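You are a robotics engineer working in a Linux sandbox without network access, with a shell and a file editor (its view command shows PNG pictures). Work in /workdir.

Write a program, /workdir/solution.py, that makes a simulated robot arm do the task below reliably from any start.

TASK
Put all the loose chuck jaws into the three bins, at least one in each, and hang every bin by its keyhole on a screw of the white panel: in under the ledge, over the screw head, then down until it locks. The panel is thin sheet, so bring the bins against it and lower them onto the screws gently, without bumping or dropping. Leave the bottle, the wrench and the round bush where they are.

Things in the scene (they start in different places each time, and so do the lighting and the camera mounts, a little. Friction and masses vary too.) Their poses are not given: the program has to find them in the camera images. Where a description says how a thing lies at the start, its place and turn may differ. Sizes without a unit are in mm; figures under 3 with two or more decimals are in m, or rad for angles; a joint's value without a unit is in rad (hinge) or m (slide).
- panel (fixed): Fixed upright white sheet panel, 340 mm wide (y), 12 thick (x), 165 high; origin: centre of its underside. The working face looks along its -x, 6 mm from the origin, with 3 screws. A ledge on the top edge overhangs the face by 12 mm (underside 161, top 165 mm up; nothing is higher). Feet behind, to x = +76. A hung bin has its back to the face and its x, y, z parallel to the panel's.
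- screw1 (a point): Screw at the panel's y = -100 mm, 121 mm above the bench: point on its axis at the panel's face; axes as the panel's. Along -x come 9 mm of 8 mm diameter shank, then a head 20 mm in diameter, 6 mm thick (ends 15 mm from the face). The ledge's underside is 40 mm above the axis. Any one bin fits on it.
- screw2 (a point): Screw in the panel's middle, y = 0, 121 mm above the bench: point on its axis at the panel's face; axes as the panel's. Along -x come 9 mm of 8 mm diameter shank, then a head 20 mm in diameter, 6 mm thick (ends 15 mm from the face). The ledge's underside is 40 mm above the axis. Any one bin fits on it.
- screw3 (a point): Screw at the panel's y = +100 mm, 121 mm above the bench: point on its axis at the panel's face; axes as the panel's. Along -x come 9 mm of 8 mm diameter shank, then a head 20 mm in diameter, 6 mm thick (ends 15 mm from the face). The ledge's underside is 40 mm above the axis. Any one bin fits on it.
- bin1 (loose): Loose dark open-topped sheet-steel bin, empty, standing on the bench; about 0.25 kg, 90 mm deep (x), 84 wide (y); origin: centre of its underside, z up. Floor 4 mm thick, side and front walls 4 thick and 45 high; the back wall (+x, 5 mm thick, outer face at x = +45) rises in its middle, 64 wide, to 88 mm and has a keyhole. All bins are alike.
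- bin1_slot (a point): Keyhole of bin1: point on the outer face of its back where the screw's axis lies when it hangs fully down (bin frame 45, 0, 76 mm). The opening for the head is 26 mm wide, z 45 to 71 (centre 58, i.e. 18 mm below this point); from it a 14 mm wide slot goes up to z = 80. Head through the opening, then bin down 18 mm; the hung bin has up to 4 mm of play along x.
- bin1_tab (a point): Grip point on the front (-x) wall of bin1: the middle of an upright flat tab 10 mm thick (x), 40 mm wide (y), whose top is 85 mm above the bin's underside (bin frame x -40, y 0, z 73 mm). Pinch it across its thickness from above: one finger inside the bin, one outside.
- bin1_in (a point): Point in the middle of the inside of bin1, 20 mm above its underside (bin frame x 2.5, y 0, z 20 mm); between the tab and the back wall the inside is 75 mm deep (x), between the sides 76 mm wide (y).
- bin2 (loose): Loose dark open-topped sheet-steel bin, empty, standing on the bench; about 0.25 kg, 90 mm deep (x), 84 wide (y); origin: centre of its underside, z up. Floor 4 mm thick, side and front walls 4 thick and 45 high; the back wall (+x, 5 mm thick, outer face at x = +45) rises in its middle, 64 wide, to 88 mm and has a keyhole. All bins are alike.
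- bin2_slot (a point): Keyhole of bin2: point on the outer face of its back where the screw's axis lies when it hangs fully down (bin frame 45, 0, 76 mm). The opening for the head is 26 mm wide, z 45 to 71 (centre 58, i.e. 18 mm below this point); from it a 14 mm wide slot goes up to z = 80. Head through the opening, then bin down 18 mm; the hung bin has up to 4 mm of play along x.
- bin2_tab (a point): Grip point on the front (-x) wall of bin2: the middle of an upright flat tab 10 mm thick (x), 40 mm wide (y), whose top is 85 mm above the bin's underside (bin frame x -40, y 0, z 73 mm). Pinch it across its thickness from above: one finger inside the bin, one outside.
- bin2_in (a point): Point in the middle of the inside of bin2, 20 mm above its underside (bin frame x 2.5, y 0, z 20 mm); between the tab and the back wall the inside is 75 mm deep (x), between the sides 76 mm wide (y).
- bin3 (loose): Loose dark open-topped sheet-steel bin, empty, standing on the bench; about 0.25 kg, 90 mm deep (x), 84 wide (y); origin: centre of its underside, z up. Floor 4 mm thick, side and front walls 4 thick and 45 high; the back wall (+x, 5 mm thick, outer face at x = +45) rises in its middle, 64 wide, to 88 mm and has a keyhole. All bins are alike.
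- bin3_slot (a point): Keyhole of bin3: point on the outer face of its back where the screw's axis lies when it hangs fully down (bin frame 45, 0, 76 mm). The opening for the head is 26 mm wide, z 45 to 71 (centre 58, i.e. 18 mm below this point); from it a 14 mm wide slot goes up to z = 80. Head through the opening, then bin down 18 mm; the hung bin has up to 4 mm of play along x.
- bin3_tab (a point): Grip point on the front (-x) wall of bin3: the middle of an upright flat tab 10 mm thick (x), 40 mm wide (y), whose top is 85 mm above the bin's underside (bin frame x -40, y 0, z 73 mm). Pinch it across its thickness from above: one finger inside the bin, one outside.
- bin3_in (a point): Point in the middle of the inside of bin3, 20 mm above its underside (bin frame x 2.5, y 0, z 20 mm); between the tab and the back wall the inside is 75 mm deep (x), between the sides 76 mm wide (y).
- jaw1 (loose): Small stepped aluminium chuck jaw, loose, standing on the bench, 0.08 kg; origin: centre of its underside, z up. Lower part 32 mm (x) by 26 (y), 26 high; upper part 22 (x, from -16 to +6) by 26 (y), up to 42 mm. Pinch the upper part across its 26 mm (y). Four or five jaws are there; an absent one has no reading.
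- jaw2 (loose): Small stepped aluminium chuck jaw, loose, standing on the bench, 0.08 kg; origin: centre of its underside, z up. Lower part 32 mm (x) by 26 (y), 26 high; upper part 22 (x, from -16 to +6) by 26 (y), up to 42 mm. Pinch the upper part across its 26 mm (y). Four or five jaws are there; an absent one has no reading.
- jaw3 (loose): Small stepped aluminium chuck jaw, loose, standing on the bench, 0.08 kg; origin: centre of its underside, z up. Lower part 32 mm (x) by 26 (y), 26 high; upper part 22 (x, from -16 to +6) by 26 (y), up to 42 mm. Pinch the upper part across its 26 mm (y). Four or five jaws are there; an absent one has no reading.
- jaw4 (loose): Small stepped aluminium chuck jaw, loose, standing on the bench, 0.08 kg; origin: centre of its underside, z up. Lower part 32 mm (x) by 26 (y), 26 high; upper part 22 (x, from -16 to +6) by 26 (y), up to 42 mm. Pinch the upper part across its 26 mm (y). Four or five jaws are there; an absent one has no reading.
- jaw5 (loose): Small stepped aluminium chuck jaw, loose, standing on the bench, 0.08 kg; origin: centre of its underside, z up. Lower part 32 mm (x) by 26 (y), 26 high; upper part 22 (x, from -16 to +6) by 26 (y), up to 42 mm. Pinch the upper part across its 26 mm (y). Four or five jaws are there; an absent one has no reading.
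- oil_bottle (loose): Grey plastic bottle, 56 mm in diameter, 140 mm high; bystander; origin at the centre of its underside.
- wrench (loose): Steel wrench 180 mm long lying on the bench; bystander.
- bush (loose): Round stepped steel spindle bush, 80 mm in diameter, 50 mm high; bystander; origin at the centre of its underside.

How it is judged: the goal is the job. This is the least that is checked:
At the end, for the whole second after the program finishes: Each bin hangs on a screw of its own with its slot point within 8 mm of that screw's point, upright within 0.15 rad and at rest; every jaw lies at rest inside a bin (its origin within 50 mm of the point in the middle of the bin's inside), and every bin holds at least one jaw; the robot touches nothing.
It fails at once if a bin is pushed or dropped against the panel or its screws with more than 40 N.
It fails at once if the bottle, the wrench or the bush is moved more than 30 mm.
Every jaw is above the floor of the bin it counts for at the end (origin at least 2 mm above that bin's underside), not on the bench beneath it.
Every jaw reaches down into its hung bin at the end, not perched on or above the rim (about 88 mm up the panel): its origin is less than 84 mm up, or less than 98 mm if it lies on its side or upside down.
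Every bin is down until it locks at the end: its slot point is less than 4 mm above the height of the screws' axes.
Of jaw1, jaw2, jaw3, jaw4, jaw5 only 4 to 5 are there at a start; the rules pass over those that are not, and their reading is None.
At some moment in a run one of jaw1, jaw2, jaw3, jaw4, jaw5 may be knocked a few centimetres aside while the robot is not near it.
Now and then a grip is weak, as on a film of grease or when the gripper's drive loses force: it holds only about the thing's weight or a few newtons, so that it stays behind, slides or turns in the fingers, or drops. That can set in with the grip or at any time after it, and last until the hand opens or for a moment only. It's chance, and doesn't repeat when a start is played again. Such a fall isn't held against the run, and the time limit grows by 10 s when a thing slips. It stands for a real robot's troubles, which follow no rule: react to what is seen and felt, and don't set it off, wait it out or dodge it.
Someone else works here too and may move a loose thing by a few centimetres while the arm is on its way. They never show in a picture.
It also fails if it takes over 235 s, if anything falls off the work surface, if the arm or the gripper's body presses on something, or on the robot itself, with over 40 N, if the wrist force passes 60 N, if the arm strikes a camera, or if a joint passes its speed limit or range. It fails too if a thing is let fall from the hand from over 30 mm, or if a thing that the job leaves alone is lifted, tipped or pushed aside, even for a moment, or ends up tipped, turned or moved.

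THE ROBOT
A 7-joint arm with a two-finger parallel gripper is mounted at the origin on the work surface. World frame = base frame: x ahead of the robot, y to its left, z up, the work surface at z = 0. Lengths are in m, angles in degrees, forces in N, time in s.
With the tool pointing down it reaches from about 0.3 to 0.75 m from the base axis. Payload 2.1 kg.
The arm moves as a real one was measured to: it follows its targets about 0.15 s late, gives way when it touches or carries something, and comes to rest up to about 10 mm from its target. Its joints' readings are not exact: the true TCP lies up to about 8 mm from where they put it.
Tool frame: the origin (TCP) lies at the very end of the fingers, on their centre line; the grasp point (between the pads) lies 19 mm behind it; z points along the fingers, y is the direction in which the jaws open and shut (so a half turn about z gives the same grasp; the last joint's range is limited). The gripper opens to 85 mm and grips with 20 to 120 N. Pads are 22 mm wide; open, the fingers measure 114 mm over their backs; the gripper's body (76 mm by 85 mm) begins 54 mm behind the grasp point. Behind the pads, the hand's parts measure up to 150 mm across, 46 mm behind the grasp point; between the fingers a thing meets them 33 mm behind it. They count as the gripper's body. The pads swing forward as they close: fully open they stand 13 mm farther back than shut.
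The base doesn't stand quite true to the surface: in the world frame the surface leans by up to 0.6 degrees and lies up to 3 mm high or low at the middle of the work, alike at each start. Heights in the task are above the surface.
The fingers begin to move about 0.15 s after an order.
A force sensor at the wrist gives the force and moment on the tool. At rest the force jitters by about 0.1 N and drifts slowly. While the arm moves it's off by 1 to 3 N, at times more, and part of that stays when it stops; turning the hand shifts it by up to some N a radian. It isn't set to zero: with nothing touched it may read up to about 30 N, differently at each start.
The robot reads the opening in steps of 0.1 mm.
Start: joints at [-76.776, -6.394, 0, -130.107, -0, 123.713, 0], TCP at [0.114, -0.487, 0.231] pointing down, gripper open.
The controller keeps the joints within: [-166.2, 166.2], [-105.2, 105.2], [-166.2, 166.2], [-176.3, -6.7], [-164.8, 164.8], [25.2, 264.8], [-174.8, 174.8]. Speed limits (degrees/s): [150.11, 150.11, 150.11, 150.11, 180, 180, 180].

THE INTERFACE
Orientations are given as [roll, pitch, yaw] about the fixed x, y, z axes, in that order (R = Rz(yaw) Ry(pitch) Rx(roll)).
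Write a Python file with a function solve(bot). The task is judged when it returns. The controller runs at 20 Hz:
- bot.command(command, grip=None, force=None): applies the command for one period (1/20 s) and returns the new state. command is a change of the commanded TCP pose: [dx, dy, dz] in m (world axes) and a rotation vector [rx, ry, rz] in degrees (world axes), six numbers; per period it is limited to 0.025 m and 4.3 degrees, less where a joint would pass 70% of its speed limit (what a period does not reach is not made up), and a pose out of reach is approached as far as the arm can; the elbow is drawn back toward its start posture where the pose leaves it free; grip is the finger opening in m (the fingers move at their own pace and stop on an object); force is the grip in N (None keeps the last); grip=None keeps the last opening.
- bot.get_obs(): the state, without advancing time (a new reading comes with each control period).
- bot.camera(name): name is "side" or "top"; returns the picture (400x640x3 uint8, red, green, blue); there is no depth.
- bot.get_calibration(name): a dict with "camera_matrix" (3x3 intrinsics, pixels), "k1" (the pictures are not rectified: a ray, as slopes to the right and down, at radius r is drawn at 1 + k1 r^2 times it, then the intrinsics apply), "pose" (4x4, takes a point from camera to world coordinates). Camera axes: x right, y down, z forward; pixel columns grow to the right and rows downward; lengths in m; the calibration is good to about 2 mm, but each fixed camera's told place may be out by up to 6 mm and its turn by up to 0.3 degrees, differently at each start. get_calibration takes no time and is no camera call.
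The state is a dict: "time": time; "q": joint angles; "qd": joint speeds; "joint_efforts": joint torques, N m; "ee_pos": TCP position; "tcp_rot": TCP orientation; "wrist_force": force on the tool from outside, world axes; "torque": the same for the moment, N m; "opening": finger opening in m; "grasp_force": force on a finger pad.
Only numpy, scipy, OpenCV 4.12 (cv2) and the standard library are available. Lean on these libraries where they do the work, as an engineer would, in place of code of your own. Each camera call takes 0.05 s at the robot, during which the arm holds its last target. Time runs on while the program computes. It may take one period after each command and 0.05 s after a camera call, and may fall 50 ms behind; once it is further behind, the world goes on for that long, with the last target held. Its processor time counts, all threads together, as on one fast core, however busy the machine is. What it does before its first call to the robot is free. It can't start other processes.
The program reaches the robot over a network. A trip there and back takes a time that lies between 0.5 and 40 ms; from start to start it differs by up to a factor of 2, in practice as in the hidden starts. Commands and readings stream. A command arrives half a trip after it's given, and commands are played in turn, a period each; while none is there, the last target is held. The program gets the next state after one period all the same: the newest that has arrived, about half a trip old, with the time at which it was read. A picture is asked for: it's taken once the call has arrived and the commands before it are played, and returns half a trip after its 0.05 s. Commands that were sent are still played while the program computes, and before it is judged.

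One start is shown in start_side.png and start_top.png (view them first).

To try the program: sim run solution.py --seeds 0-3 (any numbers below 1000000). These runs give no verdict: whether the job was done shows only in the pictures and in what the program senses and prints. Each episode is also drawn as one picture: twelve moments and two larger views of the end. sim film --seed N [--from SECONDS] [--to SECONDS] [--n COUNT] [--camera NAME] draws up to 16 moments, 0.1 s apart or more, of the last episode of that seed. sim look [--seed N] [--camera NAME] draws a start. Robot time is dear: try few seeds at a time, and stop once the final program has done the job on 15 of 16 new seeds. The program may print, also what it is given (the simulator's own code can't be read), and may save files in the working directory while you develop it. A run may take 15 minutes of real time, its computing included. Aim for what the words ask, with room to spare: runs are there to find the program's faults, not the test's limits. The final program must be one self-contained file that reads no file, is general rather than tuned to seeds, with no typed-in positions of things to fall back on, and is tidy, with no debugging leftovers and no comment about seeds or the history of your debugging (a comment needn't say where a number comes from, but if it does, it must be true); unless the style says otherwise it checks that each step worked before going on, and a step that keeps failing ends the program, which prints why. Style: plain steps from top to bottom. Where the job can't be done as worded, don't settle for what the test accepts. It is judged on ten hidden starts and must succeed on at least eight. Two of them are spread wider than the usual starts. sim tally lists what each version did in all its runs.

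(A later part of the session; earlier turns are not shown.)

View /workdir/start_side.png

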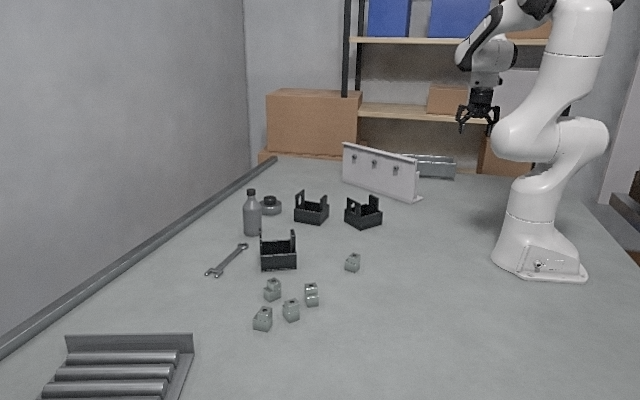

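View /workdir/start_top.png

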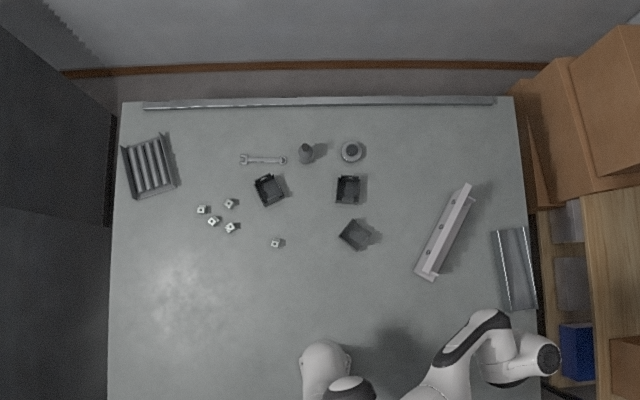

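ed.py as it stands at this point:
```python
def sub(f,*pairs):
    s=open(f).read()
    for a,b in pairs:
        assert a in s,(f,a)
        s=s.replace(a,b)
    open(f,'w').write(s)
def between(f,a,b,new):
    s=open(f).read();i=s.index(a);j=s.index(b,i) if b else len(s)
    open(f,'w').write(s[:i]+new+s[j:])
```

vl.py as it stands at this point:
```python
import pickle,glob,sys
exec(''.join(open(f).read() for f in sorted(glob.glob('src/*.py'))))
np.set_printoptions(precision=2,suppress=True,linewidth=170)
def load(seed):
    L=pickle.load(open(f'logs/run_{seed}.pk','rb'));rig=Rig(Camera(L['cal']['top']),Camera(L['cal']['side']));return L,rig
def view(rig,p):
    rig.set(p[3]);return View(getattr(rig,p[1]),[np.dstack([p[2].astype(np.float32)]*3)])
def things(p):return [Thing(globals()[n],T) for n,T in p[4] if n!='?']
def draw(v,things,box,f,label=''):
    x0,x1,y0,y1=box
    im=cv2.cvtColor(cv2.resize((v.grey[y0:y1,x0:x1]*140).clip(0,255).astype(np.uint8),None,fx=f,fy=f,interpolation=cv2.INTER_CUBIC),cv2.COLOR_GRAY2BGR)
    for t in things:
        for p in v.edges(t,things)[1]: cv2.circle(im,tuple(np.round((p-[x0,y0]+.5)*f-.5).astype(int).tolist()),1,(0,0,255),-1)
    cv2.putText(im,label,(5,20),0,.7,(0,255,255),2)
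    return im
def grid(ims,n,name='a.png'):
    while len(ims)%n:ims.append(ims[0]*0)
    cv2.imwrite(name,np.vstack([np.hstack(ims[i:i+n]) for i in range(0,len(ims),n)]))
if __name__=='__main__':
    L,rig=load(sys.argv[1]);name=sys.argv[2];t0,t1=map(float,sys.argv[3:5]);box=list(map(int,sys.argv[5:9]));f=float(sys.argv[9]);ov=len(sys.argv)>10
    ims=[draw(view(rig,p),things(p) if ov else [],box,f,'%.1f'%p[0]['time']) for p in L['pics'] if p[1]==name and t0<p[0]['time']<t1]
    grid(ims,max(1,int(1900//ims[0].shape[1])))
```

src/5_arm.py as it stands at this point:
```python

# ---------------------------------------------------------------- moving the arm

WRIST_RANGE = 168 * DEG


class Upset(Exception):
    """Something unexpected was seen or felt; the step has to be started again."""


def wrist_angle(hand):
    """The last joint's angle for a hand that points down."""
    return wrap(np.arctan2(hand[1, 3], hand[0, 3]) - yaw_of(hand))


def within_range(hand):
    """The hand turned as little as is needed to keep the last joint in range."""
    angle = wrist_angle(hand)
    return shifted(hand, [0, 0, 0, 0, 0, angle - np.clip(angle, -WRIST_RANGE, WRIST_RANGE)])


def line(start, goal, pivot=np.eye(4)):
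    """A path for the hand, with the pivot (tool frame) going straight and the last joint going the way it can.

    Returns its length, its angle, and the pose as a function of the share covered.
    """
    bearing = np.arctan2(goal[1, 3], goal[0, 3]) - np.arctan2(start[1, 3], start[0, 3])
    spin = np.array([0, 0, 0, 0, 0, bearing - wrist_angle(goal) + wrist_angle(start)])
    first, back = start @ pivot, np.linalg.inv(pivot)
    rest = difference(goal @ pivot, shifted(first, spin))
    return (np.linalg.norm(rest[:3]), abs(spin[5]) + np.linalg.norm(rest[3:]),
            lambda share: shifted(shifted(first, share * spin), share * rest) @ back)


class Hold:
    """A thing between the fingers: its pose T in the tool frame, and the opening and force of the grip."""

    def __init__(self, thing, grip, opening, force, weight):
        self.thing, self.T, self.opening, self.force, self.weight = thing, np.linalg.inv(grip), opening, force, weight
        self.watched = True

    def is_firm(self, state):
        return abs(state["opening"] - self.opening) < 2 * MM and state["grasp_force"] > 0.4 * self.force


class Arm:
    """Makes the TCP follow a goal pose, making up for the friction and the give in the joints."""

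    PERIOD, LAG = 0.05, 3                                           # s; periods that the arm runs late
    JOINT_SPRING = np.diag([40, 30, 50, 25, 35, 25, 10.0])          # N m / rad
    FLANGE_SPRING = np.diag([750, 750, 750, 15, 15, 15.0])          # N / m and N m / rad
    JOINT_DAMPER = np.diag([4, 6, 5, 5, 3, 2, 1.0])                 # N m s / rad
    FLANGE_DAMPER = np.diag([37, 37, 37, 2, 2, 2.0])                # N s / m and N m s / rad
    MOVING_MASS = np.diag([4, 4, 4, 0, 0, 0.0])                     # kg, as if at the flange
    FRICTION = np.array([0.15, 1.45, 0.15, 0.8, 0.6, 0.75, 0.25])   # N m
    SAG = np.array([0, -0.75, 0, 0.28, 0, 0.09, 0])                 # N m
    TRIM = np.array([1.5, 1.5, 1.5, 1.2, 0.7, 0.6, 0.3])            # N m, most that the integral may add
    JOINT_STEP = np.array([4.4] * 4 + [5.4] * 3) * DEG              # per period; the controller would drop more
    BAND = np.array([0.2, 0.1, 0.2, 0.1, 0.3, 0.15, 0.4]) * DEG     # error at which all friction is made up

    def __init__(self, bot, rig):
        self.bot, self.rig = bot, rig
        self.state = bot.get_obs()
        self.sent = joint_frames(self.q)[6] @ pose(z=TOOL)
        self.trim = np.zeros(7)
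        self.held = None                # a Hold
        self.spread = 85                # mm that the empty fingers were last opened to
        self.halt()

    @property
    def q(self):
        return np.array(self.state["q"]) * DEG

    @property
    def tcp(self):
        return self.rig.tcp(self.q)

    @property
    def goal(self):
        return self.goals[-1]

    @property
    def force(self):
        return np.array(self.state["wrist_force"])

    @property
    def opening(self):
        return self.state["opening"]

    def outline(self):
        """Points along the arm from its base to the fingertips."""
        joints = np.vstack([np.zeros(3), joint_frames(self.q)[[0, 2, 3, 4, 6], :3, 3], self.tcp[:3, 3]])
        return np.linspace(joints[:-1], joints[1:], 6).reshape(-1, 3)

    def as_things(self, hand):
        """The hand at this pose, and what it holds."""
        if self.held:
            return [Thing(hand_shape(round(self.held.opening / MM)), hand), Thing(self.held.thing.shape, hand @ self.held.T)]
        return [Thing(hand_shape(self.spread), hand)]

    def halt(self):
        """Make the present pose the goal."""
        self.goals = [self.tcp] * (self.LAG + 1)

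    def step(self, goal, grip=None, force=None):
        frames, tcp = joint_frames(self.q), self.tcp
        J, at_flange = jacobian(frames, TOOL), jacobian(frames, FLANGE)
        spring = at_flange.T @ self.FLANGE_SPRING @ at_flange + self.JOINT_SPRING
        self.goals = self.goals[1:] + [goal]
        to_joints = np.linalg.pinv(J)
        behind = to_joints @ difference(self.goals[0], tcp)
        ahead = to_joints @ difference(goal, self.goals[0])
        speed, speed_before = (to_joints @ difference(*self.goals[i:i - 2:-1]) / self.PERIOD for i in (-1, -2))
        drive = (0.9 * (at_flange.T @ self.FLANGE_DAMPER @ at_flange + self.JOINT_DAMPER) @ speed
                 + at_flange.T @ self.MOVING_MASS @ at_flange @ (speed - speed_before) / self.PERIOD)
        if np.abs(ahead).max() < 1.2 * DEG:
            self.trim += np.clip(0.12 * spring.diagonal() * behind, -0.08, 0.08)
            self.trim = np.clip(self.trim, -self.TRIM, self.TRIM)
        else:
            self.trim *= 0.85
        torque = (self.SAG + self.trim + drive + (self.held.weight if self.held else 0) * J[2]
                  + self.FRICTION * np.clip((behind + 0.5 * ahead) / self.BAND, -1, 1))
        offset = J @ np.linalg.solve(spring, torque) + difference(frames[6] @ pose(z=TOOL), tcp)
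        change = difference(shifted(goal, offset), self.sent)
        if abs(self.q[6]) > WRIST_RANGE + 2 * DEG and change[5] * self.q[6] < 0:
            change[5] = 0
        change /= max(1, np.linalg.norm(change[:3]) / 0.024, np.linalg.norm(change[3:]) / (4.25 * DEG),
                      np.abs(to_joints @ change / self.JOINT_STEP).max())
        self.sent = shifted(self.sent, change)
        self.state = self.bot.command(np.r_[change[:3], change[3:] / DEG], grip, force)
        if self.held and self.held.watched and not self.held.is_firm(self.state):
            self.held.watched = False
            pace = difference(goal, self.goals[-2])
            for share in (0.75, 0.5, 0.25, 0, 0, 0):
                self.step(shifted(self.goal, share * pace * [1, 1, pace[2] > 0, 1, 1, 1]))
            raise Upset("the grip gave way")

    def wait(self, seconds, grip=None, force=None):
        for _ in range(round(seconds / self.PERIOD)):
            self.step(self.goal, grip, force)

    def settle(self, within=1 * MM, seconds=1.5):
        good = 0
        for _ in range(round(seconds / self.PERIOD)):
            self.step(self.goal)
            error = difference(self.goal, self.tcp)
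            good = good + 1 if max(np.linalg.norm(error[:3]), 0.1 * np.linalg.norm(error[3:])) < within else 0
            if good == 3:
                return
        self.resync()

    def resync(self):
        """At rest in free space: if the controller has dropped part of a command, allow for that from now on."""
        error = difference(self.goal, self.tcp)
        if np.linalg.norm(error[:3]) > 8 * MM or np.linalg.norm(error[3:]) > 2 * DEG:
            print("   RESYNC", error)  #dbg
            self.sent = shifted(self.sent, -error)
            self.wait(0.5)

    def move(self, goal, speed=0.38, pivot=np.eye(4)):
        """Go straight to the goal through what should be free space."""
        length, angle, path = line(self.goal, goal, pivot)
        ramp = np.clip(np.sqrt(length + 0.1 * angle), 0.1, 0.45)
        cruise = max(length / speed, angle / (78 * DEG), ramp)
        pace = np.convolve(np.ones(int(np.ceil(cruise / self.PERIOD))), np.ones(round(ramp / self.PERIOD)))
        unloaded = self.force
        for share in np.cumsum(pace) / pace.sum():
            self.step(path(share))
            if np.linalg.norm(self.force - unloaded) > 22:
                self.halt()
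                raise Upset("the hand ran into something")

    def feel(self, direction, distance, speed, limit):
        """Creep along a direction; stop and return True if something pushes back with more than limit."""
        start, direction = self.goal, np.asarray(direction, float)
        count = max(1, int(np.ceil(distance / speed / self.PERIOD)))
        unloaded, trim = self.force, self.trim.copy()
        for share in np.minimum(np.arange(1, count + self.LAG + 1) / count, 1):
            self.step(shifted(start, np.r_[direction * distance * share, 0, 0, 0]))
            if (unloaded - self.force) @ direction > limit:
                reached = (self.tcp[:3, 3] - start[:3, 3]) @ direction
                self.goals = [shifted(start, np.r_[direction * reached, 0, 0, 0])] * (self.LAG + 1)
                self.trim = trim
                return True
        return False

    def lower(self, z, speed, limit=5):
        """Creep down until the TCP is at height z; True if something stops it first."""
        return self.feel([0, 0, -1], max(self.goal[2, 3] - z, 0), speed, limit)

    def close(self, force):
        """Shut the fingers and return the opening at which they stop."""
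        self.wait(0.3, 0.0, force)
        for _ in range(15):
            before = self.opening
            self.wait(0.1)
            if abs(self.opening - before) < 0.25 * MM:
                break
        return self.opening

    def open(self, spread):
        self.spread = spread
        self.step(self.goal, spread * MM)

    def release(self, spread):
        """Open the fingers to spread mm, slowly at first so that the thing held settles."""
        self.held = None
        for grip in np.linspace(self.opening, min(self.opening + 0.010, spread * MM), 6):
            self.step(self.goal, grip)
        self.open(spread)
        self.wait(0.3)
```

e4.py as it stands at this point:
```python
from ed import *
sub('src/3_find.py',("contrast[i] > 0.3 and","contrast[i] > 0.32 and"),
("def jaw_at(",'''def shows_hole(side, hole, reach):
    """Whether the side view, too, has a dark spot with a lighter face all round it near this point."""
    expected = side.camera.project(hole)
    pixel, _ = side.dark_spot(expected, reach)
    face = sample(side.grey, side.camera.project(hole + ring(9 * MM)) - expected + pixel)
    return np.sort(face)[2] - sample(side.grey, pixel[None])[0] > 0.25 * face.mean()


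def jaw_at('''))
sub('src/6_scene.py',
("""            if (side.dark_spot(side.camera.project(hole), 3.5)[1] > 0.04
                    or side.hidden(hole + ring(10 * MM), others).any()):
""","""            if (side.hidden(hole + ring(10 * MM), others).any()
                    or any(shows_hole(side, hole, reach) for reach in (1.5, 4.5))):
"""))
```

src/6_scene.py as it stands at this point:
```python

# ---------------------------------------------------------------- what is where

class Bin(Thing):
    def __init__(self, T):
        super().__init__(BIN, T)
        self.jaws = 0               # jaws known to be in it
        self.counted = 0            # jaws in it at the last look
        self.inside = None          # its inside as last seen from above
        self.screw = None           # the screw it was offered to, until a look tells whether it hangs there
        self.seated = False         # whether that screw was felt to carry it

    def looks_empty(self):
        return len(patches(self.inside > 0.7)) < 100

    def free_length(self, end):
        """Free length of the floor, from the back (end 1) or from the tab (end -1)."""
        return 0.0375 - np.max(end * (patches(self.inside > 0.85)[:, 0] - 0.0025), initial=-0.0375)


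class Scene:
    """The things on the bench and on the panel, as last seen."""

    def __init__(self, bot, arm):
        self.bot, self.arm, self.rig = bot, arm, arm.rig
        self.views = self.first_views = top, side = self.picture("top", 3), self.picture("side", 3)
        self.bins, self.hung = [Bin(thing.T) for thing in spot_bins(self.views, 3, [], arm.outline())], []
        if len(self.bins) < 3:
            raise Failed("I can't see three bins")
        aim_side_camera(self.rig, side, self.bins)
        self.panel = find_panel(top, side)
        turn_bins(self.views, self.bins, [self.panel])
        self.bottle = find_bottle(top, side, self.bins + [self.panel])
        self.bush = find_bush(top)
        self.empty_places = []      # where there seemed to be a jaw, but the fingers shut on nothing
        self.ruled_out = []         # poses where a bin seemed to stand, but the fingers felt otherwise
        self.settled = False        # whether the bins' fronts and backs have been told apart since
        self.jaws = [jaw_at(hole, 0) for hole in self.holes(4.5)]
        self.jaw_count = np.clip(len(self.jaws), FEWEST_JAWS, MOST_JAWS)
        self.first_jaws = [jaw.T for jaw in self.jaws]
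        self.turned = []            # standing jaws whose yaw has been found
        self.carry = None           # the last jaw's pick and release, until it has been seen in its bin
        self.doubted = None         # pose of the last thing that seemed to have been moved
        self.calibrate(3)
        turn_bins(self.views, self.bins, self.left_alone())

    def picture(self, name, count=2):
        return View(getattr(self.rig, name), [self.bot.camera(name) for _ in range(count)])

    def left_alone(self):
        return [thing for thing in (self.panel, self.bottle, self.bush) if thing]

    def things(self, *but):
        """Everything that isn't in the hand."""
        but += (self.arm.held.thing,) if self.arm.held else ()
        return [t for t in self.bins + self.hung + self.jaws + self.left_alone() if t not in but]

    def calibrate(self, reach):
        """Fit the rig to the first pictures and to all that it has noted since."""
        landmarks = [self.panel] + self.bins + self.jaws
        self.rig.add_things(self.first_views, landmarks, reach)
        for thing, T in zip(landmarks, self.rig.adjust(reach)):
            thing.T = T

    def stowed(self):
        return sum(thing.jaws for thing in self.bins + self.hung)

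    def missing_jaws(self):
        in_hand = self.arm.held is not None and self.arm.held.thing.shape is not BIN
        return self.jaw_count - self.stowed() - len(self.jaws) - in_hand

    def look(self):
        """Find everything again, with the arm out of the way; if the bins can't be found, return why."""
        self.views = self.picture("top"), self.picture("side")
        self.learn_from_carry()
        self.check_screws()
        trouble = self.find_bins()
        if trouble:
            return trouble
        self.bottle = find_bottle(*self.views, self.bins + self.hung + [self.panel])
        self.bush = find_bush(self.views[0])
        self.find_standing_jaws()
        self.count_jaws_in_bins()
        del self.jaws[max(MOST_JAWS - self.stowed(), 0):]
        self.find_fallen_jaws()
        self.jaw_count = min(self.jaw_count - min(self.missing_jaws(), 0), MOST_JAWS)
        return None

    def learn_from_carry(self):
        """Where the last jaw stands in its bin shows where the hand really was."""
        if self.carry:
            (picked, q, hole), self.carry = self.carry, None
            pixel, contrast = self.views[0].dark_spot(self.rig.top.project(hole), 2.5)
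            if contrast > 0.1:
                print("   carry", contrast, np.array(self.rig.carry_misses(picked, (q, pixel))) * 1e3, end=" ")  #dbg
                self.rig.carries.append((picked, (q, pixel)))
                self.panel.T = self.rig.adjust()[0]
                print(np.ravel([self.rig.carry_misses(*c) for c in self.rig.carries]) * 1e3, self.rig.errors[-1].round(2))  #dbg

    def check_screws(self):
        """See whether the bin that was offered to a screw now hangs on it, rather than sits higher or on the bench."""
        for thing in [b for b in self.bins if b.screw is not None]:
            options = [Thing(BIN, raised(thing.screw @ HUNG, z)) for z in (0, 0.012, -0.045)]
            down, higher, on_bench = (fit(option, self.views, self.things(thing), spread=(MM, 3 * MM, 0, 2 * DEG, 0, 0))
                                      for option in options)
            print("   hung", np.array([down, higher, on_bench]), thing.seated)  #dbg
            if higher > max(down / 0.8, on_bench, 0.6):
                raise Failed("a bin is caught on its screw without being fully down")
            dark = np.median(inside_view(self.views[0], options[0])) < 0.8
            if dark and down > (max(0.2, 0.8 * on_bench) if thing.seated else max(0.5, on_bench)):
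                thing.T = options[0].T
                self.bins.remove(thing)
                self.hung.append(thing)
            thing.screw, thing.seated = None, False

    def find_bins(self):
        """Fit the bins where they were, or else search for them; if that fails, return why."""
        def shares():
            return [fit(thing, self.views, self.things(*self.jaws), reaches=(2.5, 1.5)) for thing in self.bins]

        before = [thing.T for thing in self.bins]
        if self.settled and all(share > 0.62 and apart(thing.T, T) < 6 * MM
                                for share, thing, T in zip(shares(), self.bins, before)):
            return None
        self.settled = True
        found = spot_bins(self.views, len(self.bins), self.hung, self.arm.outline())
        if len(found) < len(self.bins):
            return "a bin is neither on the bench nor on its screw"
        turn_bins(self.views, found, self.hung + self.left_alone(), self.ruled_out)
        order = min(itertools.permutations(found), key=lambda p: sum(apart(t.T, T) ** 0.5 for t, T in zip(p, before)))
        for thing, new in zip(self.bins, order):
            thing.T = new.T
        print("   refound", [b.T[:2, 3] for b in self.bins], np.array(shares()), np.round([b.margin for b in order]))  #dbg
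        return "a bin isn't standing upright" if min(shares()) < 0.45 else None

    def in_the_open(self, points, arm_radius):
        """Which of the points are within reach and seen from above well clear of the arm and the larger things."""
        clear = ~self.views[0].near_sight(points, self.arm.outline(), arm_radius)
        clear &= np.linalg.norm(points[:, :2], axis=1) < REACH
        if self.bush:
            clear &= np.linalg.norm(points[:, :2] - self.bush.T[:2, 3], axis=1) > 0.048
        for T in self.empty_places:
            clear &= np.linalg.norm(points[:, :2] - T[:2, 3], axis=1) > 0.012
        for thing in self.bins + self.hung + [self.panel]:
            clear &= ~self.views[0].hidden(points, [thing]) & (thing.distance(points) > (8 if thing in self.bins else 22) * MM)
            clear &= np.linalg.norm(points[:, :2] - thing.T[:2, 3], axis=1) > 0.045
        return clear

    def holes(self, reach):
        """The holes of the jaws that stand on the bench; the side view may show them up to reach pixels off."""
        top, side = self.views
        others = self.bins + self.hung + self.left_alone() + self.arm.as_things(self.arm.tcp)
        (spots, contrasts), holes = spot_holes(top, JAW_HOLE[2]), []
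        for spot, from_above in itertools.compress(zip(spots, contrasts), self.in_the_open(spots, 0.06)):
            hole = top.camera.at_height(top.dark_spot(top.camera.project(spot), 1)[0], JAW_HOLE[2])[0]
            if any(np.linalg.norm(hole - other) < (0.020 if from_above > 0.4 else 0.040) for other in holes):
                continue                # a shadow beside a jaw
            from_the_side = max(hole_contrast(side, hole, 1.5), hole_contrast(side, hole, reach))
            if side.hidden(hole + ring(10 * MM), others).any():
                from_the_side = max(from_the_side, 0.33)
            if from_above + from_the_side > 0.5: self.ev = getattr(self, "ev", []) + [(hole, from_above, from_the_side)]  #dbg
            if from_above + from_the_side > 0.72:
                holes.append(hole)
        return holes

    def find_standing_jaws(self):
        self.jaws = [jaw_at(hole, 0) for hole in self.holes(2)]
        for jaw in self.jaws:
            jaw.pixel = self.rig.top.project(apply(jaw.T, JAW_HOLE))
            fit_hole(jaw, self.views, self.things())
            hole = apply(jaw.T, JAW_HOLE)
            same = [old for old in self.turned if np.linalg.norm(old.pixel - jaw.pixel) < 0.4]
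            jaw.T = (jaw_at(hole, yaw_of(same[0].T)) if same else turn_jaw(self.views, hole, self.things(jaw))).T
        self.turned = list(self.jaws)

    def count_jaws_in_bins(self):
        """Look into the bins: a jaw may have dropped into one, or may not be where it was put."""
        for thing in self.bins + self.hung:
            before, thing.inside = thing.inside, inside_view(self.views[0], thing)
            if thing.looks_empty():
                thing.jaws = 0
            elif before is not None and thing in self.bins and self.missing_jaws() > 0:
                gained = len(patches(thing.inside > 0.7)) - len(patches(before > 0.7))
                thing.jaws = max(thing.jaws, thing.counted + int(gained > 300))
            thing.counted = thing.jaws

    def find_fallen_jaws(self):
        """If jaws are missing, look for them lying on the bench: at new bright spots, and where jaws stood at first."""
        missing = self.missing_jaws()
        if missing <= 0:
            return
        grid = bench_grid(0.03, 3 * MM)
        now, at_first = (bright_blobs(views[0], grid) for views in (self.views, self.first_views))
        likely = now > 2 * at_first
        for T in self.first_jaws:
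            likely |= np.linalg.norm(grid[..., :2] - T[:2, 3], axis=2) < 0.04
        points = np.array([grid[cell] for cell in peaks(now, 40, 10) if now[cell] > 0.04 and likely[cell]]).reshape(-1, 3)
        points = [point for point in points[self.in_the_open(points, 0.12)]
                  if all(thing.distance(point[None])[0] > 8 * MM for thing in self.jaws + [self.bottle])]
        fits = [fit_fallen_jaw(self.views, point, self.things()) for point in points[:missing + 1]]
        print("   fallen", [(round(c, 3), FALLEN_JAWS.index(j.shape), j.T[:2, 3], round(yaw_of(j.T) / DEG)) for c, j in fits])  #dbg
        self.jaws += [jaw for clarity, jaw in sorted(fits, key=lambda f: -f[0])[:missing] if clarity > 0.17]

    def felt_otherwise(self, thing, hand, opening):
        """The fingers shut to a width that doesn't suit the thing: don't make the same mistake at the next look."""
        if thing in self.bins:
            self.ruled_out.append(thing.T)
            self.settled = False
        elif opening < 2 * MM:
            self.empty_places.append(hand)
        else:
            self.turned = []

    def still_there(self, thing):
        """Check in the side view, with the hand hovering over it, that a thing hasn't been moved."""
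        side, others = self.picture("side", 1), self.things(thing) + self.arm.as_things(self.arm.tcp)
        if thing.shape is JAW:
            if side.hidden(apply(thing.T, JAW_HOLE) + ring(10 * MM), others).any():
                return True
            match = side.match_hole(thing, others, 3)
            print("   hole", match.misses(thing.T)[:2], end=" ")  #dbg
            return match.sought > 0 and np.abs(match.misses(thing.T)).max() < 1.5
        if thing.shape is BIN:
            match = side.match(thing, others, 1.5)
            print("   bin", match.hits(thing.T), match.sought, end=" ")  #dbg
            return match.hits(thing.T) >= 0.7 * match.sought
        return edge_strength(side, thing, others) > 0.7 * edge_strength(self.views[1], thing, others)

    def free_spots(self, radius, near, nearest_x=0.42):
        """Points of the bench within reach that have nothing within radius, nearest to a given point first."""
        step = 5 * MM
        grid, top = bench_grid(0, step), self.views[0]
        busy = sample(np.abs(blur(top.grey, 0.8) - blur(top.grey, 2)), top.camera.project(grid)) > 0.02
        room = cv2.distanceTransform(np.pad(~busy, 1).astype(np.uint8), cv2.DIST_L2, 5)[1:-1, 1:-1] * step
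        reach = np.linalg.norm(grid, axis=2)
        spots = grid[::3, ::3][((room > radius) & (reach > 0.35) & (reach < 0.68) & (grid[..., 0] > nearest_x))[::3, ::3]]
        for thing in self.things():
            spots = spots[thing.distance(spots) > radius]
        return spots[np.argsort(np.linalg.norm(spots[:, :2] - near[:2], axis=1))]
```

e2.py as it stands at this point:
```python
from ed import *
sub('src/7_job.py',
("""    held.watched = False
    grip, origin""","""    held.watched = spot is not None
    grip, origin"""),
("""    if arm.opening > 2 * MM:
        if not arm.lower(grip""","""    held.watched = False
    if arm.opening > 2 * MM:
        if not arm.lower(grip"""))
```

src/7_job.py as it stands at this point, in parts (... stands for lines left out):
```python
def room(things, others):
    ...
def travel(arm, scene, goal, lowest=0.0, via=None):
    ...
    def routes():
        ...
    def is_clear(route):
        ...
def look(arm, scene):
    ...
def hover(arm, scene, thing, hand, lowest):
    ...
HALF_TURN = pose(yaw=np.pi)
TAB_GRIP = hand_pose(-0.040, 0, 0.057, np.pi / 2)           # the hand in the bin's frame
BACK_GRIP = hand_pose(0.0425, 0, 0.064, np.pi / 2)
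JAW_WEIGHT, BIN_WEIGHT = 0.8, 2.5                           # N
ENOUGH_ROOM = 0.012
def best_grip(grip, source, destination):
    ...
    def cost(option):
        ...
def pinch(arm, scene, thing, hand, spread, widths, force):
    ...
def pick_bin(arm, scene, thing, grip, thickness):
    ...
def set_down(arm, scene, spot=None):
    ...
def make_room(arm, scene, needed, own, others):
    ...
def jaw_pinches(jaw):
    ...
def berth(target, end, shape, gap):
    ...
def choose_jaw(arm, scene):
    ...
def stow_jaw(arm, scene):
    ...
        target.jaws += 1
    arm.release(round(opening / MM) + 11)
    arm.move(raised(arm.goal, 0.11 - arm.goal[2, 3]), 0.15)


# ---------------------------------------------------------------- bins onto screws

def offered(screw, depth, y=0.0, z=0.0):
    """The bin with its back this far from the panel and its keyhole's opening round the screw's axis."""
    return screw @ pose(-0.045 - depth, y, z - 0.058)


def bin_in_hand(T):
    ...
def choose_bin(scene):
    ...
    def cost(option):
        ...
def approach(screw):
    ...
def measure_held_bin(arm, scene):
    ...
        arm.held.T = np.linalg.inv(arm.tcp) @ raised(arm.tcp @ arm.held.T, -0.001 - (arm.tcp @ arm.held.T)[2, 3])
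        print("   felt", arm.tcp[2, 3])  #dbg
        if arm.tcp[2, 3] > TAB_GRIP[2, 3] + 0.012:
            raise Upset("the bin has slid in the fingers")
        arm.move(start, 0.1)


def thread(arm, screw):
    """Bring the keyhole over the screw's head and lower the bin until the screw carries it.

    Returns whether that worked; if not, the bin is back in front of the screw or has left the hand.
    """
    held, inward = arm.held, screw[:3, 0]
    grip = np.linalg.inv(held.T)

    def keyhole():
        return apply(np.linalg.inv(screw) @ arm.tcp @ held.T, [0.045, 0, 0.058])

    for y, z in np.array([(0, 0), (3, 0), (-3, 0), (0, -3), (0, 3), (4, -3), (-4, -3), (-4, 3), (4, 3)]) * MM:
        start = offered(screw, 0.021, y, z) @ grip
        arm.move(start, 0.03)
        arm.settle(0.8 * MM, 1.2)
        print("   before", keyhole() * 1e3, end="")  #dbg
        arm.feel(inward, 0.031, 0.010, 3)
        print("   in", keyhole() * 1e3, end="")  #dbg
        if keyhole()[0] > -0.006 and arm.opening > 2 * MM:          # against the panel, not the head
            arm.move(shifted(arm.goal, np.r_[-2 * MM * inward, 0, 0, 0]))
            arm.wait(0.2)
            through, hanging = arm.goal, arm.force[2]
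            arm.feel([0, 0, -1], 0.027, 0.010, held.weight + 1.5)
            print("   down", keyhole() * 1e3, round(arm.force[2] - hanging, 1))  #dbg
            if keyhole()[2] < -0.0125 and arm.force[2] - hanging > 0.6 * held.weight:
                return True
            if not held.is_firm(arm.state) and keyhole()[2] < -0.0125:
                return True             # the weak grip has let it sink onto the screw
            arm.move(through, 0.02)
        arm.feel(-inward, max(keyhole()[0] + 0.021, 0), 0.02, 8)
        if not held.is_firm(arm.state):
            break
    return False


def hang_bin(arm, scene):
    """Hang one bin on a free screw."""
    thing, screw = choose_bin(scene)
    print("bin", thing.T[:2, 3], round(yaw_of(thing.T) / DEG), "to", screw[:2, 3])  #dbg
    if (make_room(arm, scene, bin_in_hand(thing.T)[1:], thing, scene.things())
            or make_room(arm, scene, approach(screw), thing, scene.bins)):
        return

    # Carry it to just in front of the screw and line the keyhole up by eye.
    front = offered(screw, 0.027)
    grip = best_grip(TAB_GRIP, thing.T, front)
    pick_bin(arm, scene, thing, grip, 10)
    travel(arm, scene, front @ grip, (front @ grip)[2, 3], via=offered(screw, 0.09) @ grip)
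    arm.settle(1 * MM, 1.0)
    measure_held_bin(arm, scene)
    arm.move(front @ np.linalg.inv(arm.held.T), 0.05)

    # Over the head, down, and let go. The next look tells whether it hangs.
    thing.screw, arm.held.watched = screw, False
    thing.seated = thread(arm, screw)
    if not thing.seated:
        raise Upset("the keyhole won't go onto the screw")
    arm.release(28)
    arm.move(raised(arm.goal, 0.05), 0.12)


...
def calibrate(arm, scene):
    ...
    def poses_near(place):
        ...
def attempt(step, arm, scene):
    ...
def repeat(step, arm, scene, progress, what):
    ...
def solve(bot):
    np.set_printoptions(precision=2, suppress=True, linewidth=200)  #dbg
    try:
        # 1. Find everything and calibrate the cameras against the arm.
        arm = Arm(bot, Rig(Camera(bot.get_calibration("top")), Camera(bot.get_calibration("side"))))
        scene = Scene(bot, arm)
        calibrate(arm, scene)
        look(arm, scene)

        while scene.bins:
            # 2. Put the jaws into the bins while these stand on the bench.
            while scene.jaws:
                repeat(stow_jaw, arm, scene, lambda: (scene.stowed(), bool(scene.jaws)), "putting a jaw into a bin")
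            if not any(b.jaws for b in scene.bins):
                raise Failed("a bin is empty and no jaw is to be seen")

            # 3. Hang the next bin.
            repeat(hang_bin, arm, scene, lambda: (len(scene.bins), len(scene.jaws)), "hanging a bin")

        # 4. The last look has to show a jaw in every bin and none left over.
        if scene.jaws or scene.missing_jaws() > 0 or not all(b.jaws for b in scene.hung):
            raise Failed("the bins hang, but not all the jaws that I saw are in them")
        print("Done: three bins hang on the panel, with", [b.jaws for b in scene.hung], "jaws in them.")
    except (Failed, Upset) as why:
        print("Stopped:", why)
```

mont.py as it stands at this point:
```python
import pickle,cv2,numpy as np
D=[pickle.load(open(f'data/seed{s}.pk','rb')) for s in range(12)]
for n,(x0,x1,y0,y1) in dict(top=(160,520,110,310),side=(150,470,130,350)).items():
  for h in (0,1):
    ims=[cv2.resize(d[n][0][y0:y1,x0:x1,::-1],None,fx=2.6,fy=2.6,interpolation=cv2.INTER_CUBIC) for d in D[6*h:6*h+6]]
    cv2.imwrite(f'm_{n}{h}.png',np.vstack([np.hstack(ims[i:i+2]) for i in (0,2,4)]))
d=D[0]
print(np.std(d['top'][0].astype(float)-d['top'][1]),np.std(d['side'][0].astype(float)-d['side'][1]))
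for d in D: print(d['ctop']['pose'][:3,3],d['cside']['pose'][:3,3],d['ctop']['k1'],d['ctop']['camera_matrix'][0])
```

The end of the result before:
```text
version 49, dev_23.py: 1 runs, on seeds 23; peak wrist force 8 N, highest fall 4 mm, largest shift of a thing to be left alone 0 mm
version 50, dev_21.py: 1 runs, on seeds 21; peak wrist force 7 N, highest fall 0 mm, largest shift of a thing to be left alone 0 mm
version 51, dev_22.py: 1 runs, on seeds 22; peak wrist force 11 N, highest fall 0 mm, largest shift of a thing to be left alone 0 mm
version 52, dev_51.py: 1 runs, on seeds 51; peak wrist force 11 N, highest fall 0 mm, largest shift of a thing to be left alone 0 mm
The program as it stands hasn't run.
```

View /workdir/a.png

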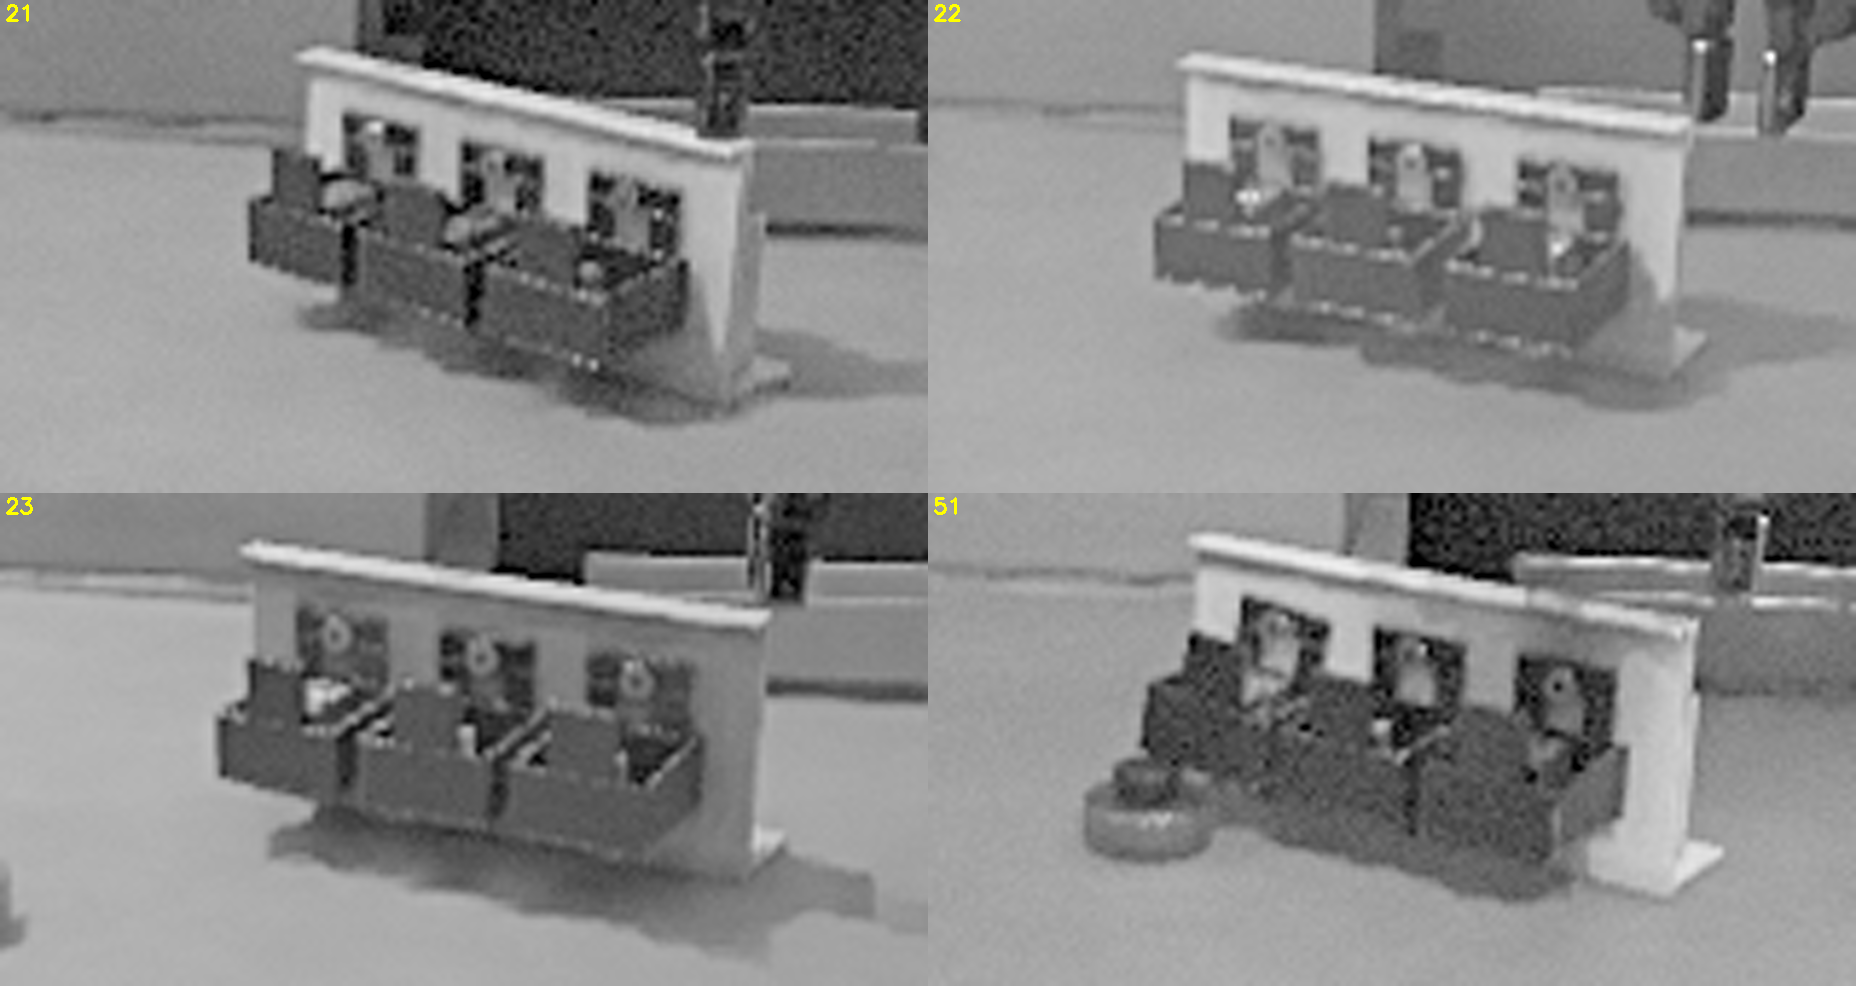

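```bash
cd /workdir; export OMP_NUM_THREADS=1; cat > e11.py <<'E'
from ed import *
sub('src/5_arm.py',
("""        self.watched = True
""","""        self.watched = True         # whether the arm stops as soon as the grip gives way
        self.gave_way = False
"""),
("""        if self.held and self.held.watched and not self.held.is_firm(self.state):
            self.held.watched = False
            pace = difference(goal, self.goals[-2])
            for share in (0.75, 0.5, 0.25, 0, 0, 0):
                self.step(shifted(self.goal, share * pace * [1, 1, pace[2] > 0, 1, 1, 1]))
            raise Upset("the grip gave way")
""","""        if self.held and not self.held.is_firm(self.state):
            self.held.gave_way = True
            if self.held.watched:
                self.held.watched = False
                self.brake()
                raise Upset("the grip gave way")

    def brake(self):
        \"\"\"Come smoothly to a stop without going any lower.\"\"\"
        pace = difference(self.goal, self.goals[-2])
        for share in (0.75, 0.5, 0.25, 0, 0, 0):
            self.step(shifted(self.goal, share * pace * [1, 1, pace[2] > 0, 1, 1, 1]))
"""))
sub('src/6_scene.py',
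("            if contrast > 0.1:\n","            if contrast > 0.1 and np.abs(self.rig.carry_misses(picked, (q, pixel))).max() < 4 * MM:\n"),
("if dark and down > (max(0.2, 0.8 * on_bench) if thing.seated else max(0.5, on_bench)):","if dark and (on_bench < max(down / 0.8, 0.45) if thing.seated else down > max(on_bench, 0.5)):"),
("""        self.carry = None  ""","""        self.aim = np.zeros(2)      # how far aside and up from its screw's axis the last keyhole went on
        self.carry = None  """))
sub('src/7_job.py',
("def thread(arm, screw):","def thread(arm, scene, screw):"),("thread(arm, screw)","thread(arm, scene, screw)"),
("""    for y, z in np.array([(0, 0), (3, 0), (-3, 0), (0, -3), (0, 3), (4, -3), (-4, -3), (-4, 3), (4, 3)]) * MM:
        start = offered(screw, 0.021, y, z) @ grip
        arm.move(start, 0.03)
""","""    for aim in scene.aim + SEARCH:
        arm.move(offered(screw, 0.021, *aim) @ grip, 0.03)
"""),
("""            if keyhole()[2] < -0.0125 and arm.force[2] - hanging > 0.6 * held.weight:
                return True
            if not held.is_firm(arm.state) and keyhole()[2] < -0.0125:
                return True             # the weak grip has let it sink onto the screw
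""","""            carried = arm.force[2] - hanging > 0.6 * held.weight
            if keyhole()[2] < -0.0125 and (carried or held.gave_way):       # a weak grip lets it sink onto the screw
                scene.aim = aim
                return True
"""),
("""        if not held.is_firm(arm.state):
            break
""","""        if held.gave_way:
            break
"""),
("def offered(","""SEARCH = np.array([(0, 0), (3, 0), (-3, 0), (0, -3), (0, 3), (6, 0), (-6, 0), (4, -4), (-4, -4), (-4, 4), (4, 4)]) * MM


def offered("""),
("""        print("Done: three bins hang on the panel, with", [b.jaws for b in scene.hung], "jaws in them.")
""","""        print("Done: three bins hang on the panel, with", [b.jaws for b in scene.hung], "jaws in them.")
        if scene.bush and room(scene.hung, [scene.bush]) == 0:
            print("But the bush stands under a screw, and that bin may be leaning on it.")
"""))
E
python e11.py; cat > build.sh <<'E'
cat src/*.py | grep -v '#dbg$' > solution.py
E
sh build.sh; awk 'length>120{print FILENAME": "FNR": "length}' solution.py; python - <<'E'
from vl import *
for s in (30,40,50):
    d=pickle.load(open(f'data/seed{s}.pk','rb'));rig=Rig(Camera(d['ctop']),Camera(d['cside']))
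    print(rig.side.eye,rig.top.eye,rig.side.project(np.array([[.25,.55,.04],[.4,.6,.04],[.6,.55,.04],[.15,.4,.04]])).ravel())
E
sed -n '/what is where/,/getting about/p' solution.py
```

```text
solution.py: 624: 126
solution.py: 885: 125
solution.py: 1146: 127
solution.py: 1197: 122
solution.py: 1233: 122
solution.py: 1380: 121
solution.py: 1394: 122
solution.py: 1404: 121
solution.py: 1427: 124
solution.py: 1440: 136
solution.py: 1474: 121
solution.py: 1517: 123
[0.27 1.09 0.52] [ 0.35 -0.01  1.43] [431.47 370.92 331.35 374.49 231.15 332.19 490.34 323.51]
[0.26 1.08 0.52] [0.35 0.01 1.44] [416.45 376.62 314.87 378.01 216.02 332.36 478.56 329.46]
[0.27 1.09 0.53] [ 0.36 -0.01  1.42] [421.36 364.85 323.35 370.75 223.76 330.69 478.81 316.47]
# ---------------------------------------------------------------- what is where

class Bin(Thing):
    def __init__(self, T):
        super().__init__(BIN, T)
        self.jaws = 0               # jaws known to be in it
        self.counted = 0            # jaws in it at the last look
        self.inside = None          # its inside as last seen from above
        self.screw = None           # the screw it was offered to, until a look tells whether it hangs there
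        self.seated = False         # whether that screw was felt to carry it

    def looks_empty(self):
        return len(patches(self.inside > 0.7)) < 100

    def free_length(self, end):
        """Free length of the floor, from the back (end 1) or from the tab (end -1)."""
        return 0.0375 - np.max(end * (patches(self.inside > 0.85)[:, 0] - 0.0025), initial=-0.0375)


class Scene:
    """The things on the bench and on the panel, as last seen."""

    def __init__(self, bot, arm):
        self.bot, self.arm, self.rig = bot, arm, arm.rig
        self.views = self.first_views = top, side = self.picture("top", 3), self.picture("side", 3)
        self.bins, self.hung = [Bin(thing.T) for thing in spot_bins(self.views, 3, [], arm.outline())], []
        if len(self.bins) < 3:
            raise Failed("I can't see three bins")
        aim_side_camera(self.rig, side, self.bins)
        self.panel = find_panel(top, side)
        turn_bins(self.views, self.bins, [self.panel])
        self.bottle = find_bottle(top, side, self.bins + [self.panel])
        self.bush = find_bush(top)
        self.empty_places = []      # where there seemed to be a jaw, but the fingers shut on nothing
        self.ruled_out = []         # poses where a bin seemed to stand, but the fingers felt otherwise
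        self.settled = False        # whether the bins' fronts and backs have been told apart since
        self.jaws = [jaw_at(hole, 0) for hole in self.holes(4.5)]
        self.jaw_count = np.clip(len(self.jaws), FEWEST_JAWS, MOST_JAWS)
        self.first_jaws = [jaw.T for jaw in self.jaws]
        self.turned = []            # standing jaws whose yaw has been found
        self.aim = np.zeros(2)      # how far aside and up from its screw's axis the last keyhole went on
        self.carry = None           # the last jaw's pick and release, until it has been seen in its bin
        self.doubted = None         # pose of the last thing that seemed to have been moved
        self.calibrate(3)
        turn_bins(self.views, self.bins, self.left_alone())

    def picture(self, name, count=2):
        return View(getattr(self.rig, name), [self.bot.camera(name) for _ in range(count)])

    def left_alone(self):
        return [thing for thing in (self.panel, self.bottle, self.bush) if thing]

    def things(self, *but):
        """Everything that isn't in the hand."""
        but += (self.arm.held.thing,) if self.arm.held else ()
        return [t for t in self.bins + self.hung + self.jaws + self.left_alone() if t not in but]

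    def calibrate(self, reach):
        """Fit the rig to the first pictures and to all that it has noted since."""
        landmarks = [self.panel] + self.bins + self.jaws
        self.rig.add_things(self.first_views, landmarks, reach)
        for thing, T in zip(landmarks, self.rig.adjust(reach)):
            thing.T = T

    def stowed(self):
        return sum(thing.jaws for thing in self.bins + self.hung)

    def missing_jaws(self):
        in_hand = self.arm.held is not None and self.arm.held.thing.shape is not BIN
        return self.jaw_count - self.stowed() - len(self.jaws) - in_hand

    def look(self):
        """Find everything again, with the arm out of the way; if the bins can't be found, return why."""
        self.views = self.picture("top"), self.picture("side")
        self.learn_from_carry()
        self.check_screws()
        trouble = self.find_bins()
        if trouble:
            return trouble
        self.bottle = find_bottle(*self.views, self.bins + self.hung + [self.panel])
        self.bush = find_bush(self.views[0])
        self.find_standing_jaws()
        self.count_jaws_in_bins()
        del self.jaws[max(MOST_JAWS - self.stowed(), 0):]
        self.find_fallen_jaws()
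        self.jaw_count = min(self.jaw_count - min(self.missing_jaws(), 0), MOST_JAWS)
        return None

    def learn_from_carry(self):
        """Where the last jaw stands in its bin shows where the hand really was."""
        if self.carry:
            (picked, q, hole), self.carry = self.carry, None
            pixel, contrast = self.views[0].dark_spot(self.rig.top.project(hole), 2.5)
            if contrast > 0.1 and np.abs(self.rig.carry_misses(picked, (q, pixel))).max() < 4 * MM:
                self.rig.carries.append((picked, (q, pixel)))
                self.panel.T = self.rig.adjust()[0]

    def check_screws(self):
        """See whether the bin that was offered to a screw now hangs on it, rather than sits higher or on the bench."""
        for thing in [b for b in self.bins if b.screw is not None]:
            options = [Thing(BIN, raised(thing.screw @ HUNG, z)) for z in (0, 0.012, -0.045)]
            down, higher, on_bench = (fit(option, self.views, self.things(thing), spread=(MM, 3 * MM, 0, 2 * DEG, 0, 0))
                                      for option in options)
            if higher > max(down / 0.8, on_bench, 0.6):
                raise Failed("a bin is caught on its screw without being fully down")
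            dark = np.median(inside_view(self.views[0], options[0])) < 0.8
            if dark and (on_bench < max(down / 0.8, 0.45) if thing.seated else down > max(on_bench, 0.5)):
                thing.T = options[0].T
                self.bins.remove(thing)
                self.hung.append(thing)
            thing.screw, thing.seated = None, False

    def find_bins(self):
        """Fit the bins where they were, or else search for them; if that fails, return why."""
        def shares():
            return [fit(thing, self.views, self.things(*self.jaws), reaches=(2.5, 1.5)) for thing in self.bins]

        before = [thing.T for thing in self.bins]
        if self.settled and all(share > 0.62 and apart(thing.T, T) < 6 * MM
                                for share, thing, T in zip(shares(), self.bins, before)):
            return None
        self.settled = True
        found = spot_bins(self.views, len(self.bins), self.hung, self.arm.outline())
        if len(found) < len(self.bins):
            return "a bin is neither on the bench nor on its screw"
        turn_bins(self.views, found, self.hung + self.left_alone(), self.ruled_out)
        order = min(itertools.permutations(found), key=lambda p: sum(apart(t.T, T) ** 0.5 for t, T in zip(p, before)))
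        for thing, new in zip(self.bins, order):
            thing.T = new.T
        return "a bin isn't standing upright" if min(shares()) < 0.45 else None

    def in_the_open(self, points, arm_radius):
        """Which of the points are within reach and seen from above well clear of the arm and the larger things."""
        clear = ~self.views[0].near_sight(points, self.arm.outline(), arm_radius)
        clear &= np.linalg.norm(points[:, :2], axis=1) < REACH
        if self.bush:
            clear &= np.linalg.norm(points[:, :2] - self.bush.T[:2, 3], axis=1) > 0.048
        for T in self.empty_places:
            clear &= np.linalg.norm(points[:, :2] - T[:2, 3], axis=1) > 0.012
        for thing in self.bins + self.hung + [self.panel]:
            clear &= ~self.views[0].hidden(points, [thing]) & (thing.distance(points) > (8 if thing in self.bins else 22) * MM)
            clear &= np.linalg.norm(points[:, :2] - thing.T[:2, 3], axis=1) > 0.045
        return clear

    def holes(self, reach):
        """The holes of the jaws that stand on the bench; the side view may show them up to reach pixels off."""
        top, side = self.views
        others = self.bins + self.hung + self.left_alone() + self.arm.as_things(self.arm.tcp)
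        (spots, contrasts), holes = spot_holes(top, JAW_HOLE[2]), []
        for spot, from_above in itertools.compress(zip(spots, contrasts), self.in_the_open(spots, 0.06)):
            hole = top.camera.at_height(top.dark_spot(top.camera.project(spot), 1)[0], JAW_HOLE[2])[0]
            if any(np.linalg.norm(hole - other) < (0.020 if from_above > 0.4 else 0.040) for other in holes):
                continue                # a shadow beside a jaw
            from_the_side = max(hole_contrast(side, hole, 1.5), hole_contrast(side, hole, reach))
            if side.hidden(hole + ring(10 * MM), others).any():
                from_the_side = max(from_the_side, 0.33)
            if from_above + from_the_side > 0.72:
                holes.append(hole)
        return holes

    def find_standing_jaws(self):
        self.jaws = [jaw_at(hole, 0) for hole in self.holes(2)]
        for jaw in self.jaws:
            jaw.pixel = self.rig.top.project(apply(jaw.T, JAW_HOLE))
            fit_hole(jaw, self.views, self.things())
            hole = apply(jaw.T, JAW_HOLE)
            same = [old for old in self.turned if np.linalg.norm(old.pixel - jaw.pixel) < 0.4]
            jaw.T = (jaw_at(hole, yaw_of(same[0].T)) if same else turn_jaw(self.views, hole, self.things(jaw))).T
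        self.turned = list(self.jaws)

    def count_jaws_in_bins(self):
        """Look into the bins: a jaw may have dropped into one, or may not be where it was put."""
        for thing in self.bins + self.hung:
            before, thing.inside = thing.inside, inside_view(self.views[0], thing)
            if thing.looks_empty():
                thing.jaws = 0
            elif before is not None and thing in self.bins and self.missing_jaws() > 0:
                gained = len(patches(thing.inside > 0.7)) - len(patches(before > 0.7))
                thing.jaws = max(thing.jaws, thing.counted + int(gained > 300))
            thing.counted = thing.jaws

    def find_fallen_jaws(self):
        """If jaws are missing, look for them lying on the bench: at new bright spots, and where jaws stood at first."""
        missing = self.missing_jaws()
        if missing <= 0:
            return
        grid = bench_grid(0.03, 3 * MM)
        now, at_first = (bright_blobs(views[0], grid) for views in (self.views, self.first_views))
        likely = now > 2 * at_first
        for T in self.first_jaws:
            likely |= np.linalg.norm(grid[..., :2] - T[:2, 3], axis=2) < 0.04
        points = np.array([grid[cell] for cell in peaks(now, 40, 10) if now[cell] > 0.04 and likely[cell]]).reshape(-1, 3)
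        points = [point for point in points[self.in_the_open(points, 0.12)]
                  if all(thing.distance(point[None])[0] > 8 * MM for thing in self.jaws + [self.bottle])]
        fits = [fit_fallen_jaw(self.views, point, self.things()) for point in points[:missing + 1]]
        self.jaws += [jaw for clarity, jaw in sorted(fits, key=lambda f: -f[0])[:missing] if clarity > 0.17]

    def felt_otherwise(self, thing, hand, opening):
        """The fingers shut to a width that doesn't suit the thing: don't make the same mistake at the next look."""
        if thing in self.bins:
            self.ruled_out.append(thing.T)
            self.settled = False
        elif opening < 2 * MM:
            self.empty_places.append(hand)
        else:
            self.turned = []

    def still_there(self, thing):
        """Check in the side view, with the hand hovering over it, that a thing hasn't been moved."""
        side, others = self.picture("side", 1), self.things(thing) + self.arm.as_things(self.arm.tcp)
        if thing.shape is JAW:
            if side.hidden(apply(thing.T, JAW_HOLE) + ring(10 * MM), others).any():
                return True
            match = side.match_hole(thing, others, 3)
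            return match.sought > 0 and np.abs(match.misses(thing.T)).max() < 1.5
        if thing.shape is BIN:
            match = side.match(thing, others, 1.5)
            return match.hits(thing.T) >= 0.7 * match.sought
        return edge_strength(side, thing, others) > 0.7 * edge_strength(self.views[1], thing, others)

    def free_spots(self, radius, near, nearest_x=0.42):
        """Points of the bench within reach that have nothing within radius, nearest to a given point first."""
        step = 5 * MM
        grid, top = bench_grid(0, step), self.views[0]
        busy = sample(np.abs(blur(top.grey, 0.8) - blur(top.grey, 2)), top.camera.project(grid)) > 0.02
        room = cv2.distanceTransform(np.pad(~busy, 1).astype(np.uint8), cv2.DIST_L2, 5)[1:-1, 1:-1] * step
        reach = np.linalg.norm(grid, axis=2)
        spots = grid[::3, ::3][((room > radius) & (reach > 0.35) & (reach < 0.68) & (grid[..., 0] > nearest_x))[::3, ::3]]
        for thing in self.things():
            spots = spots[thing.distance(spots) > radius]
        return spots[np.argsort(np.linalg.norm(spots[:, :2] - near[:2], axis=1))]


# ---------------------------------------------------------------- getting about
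```

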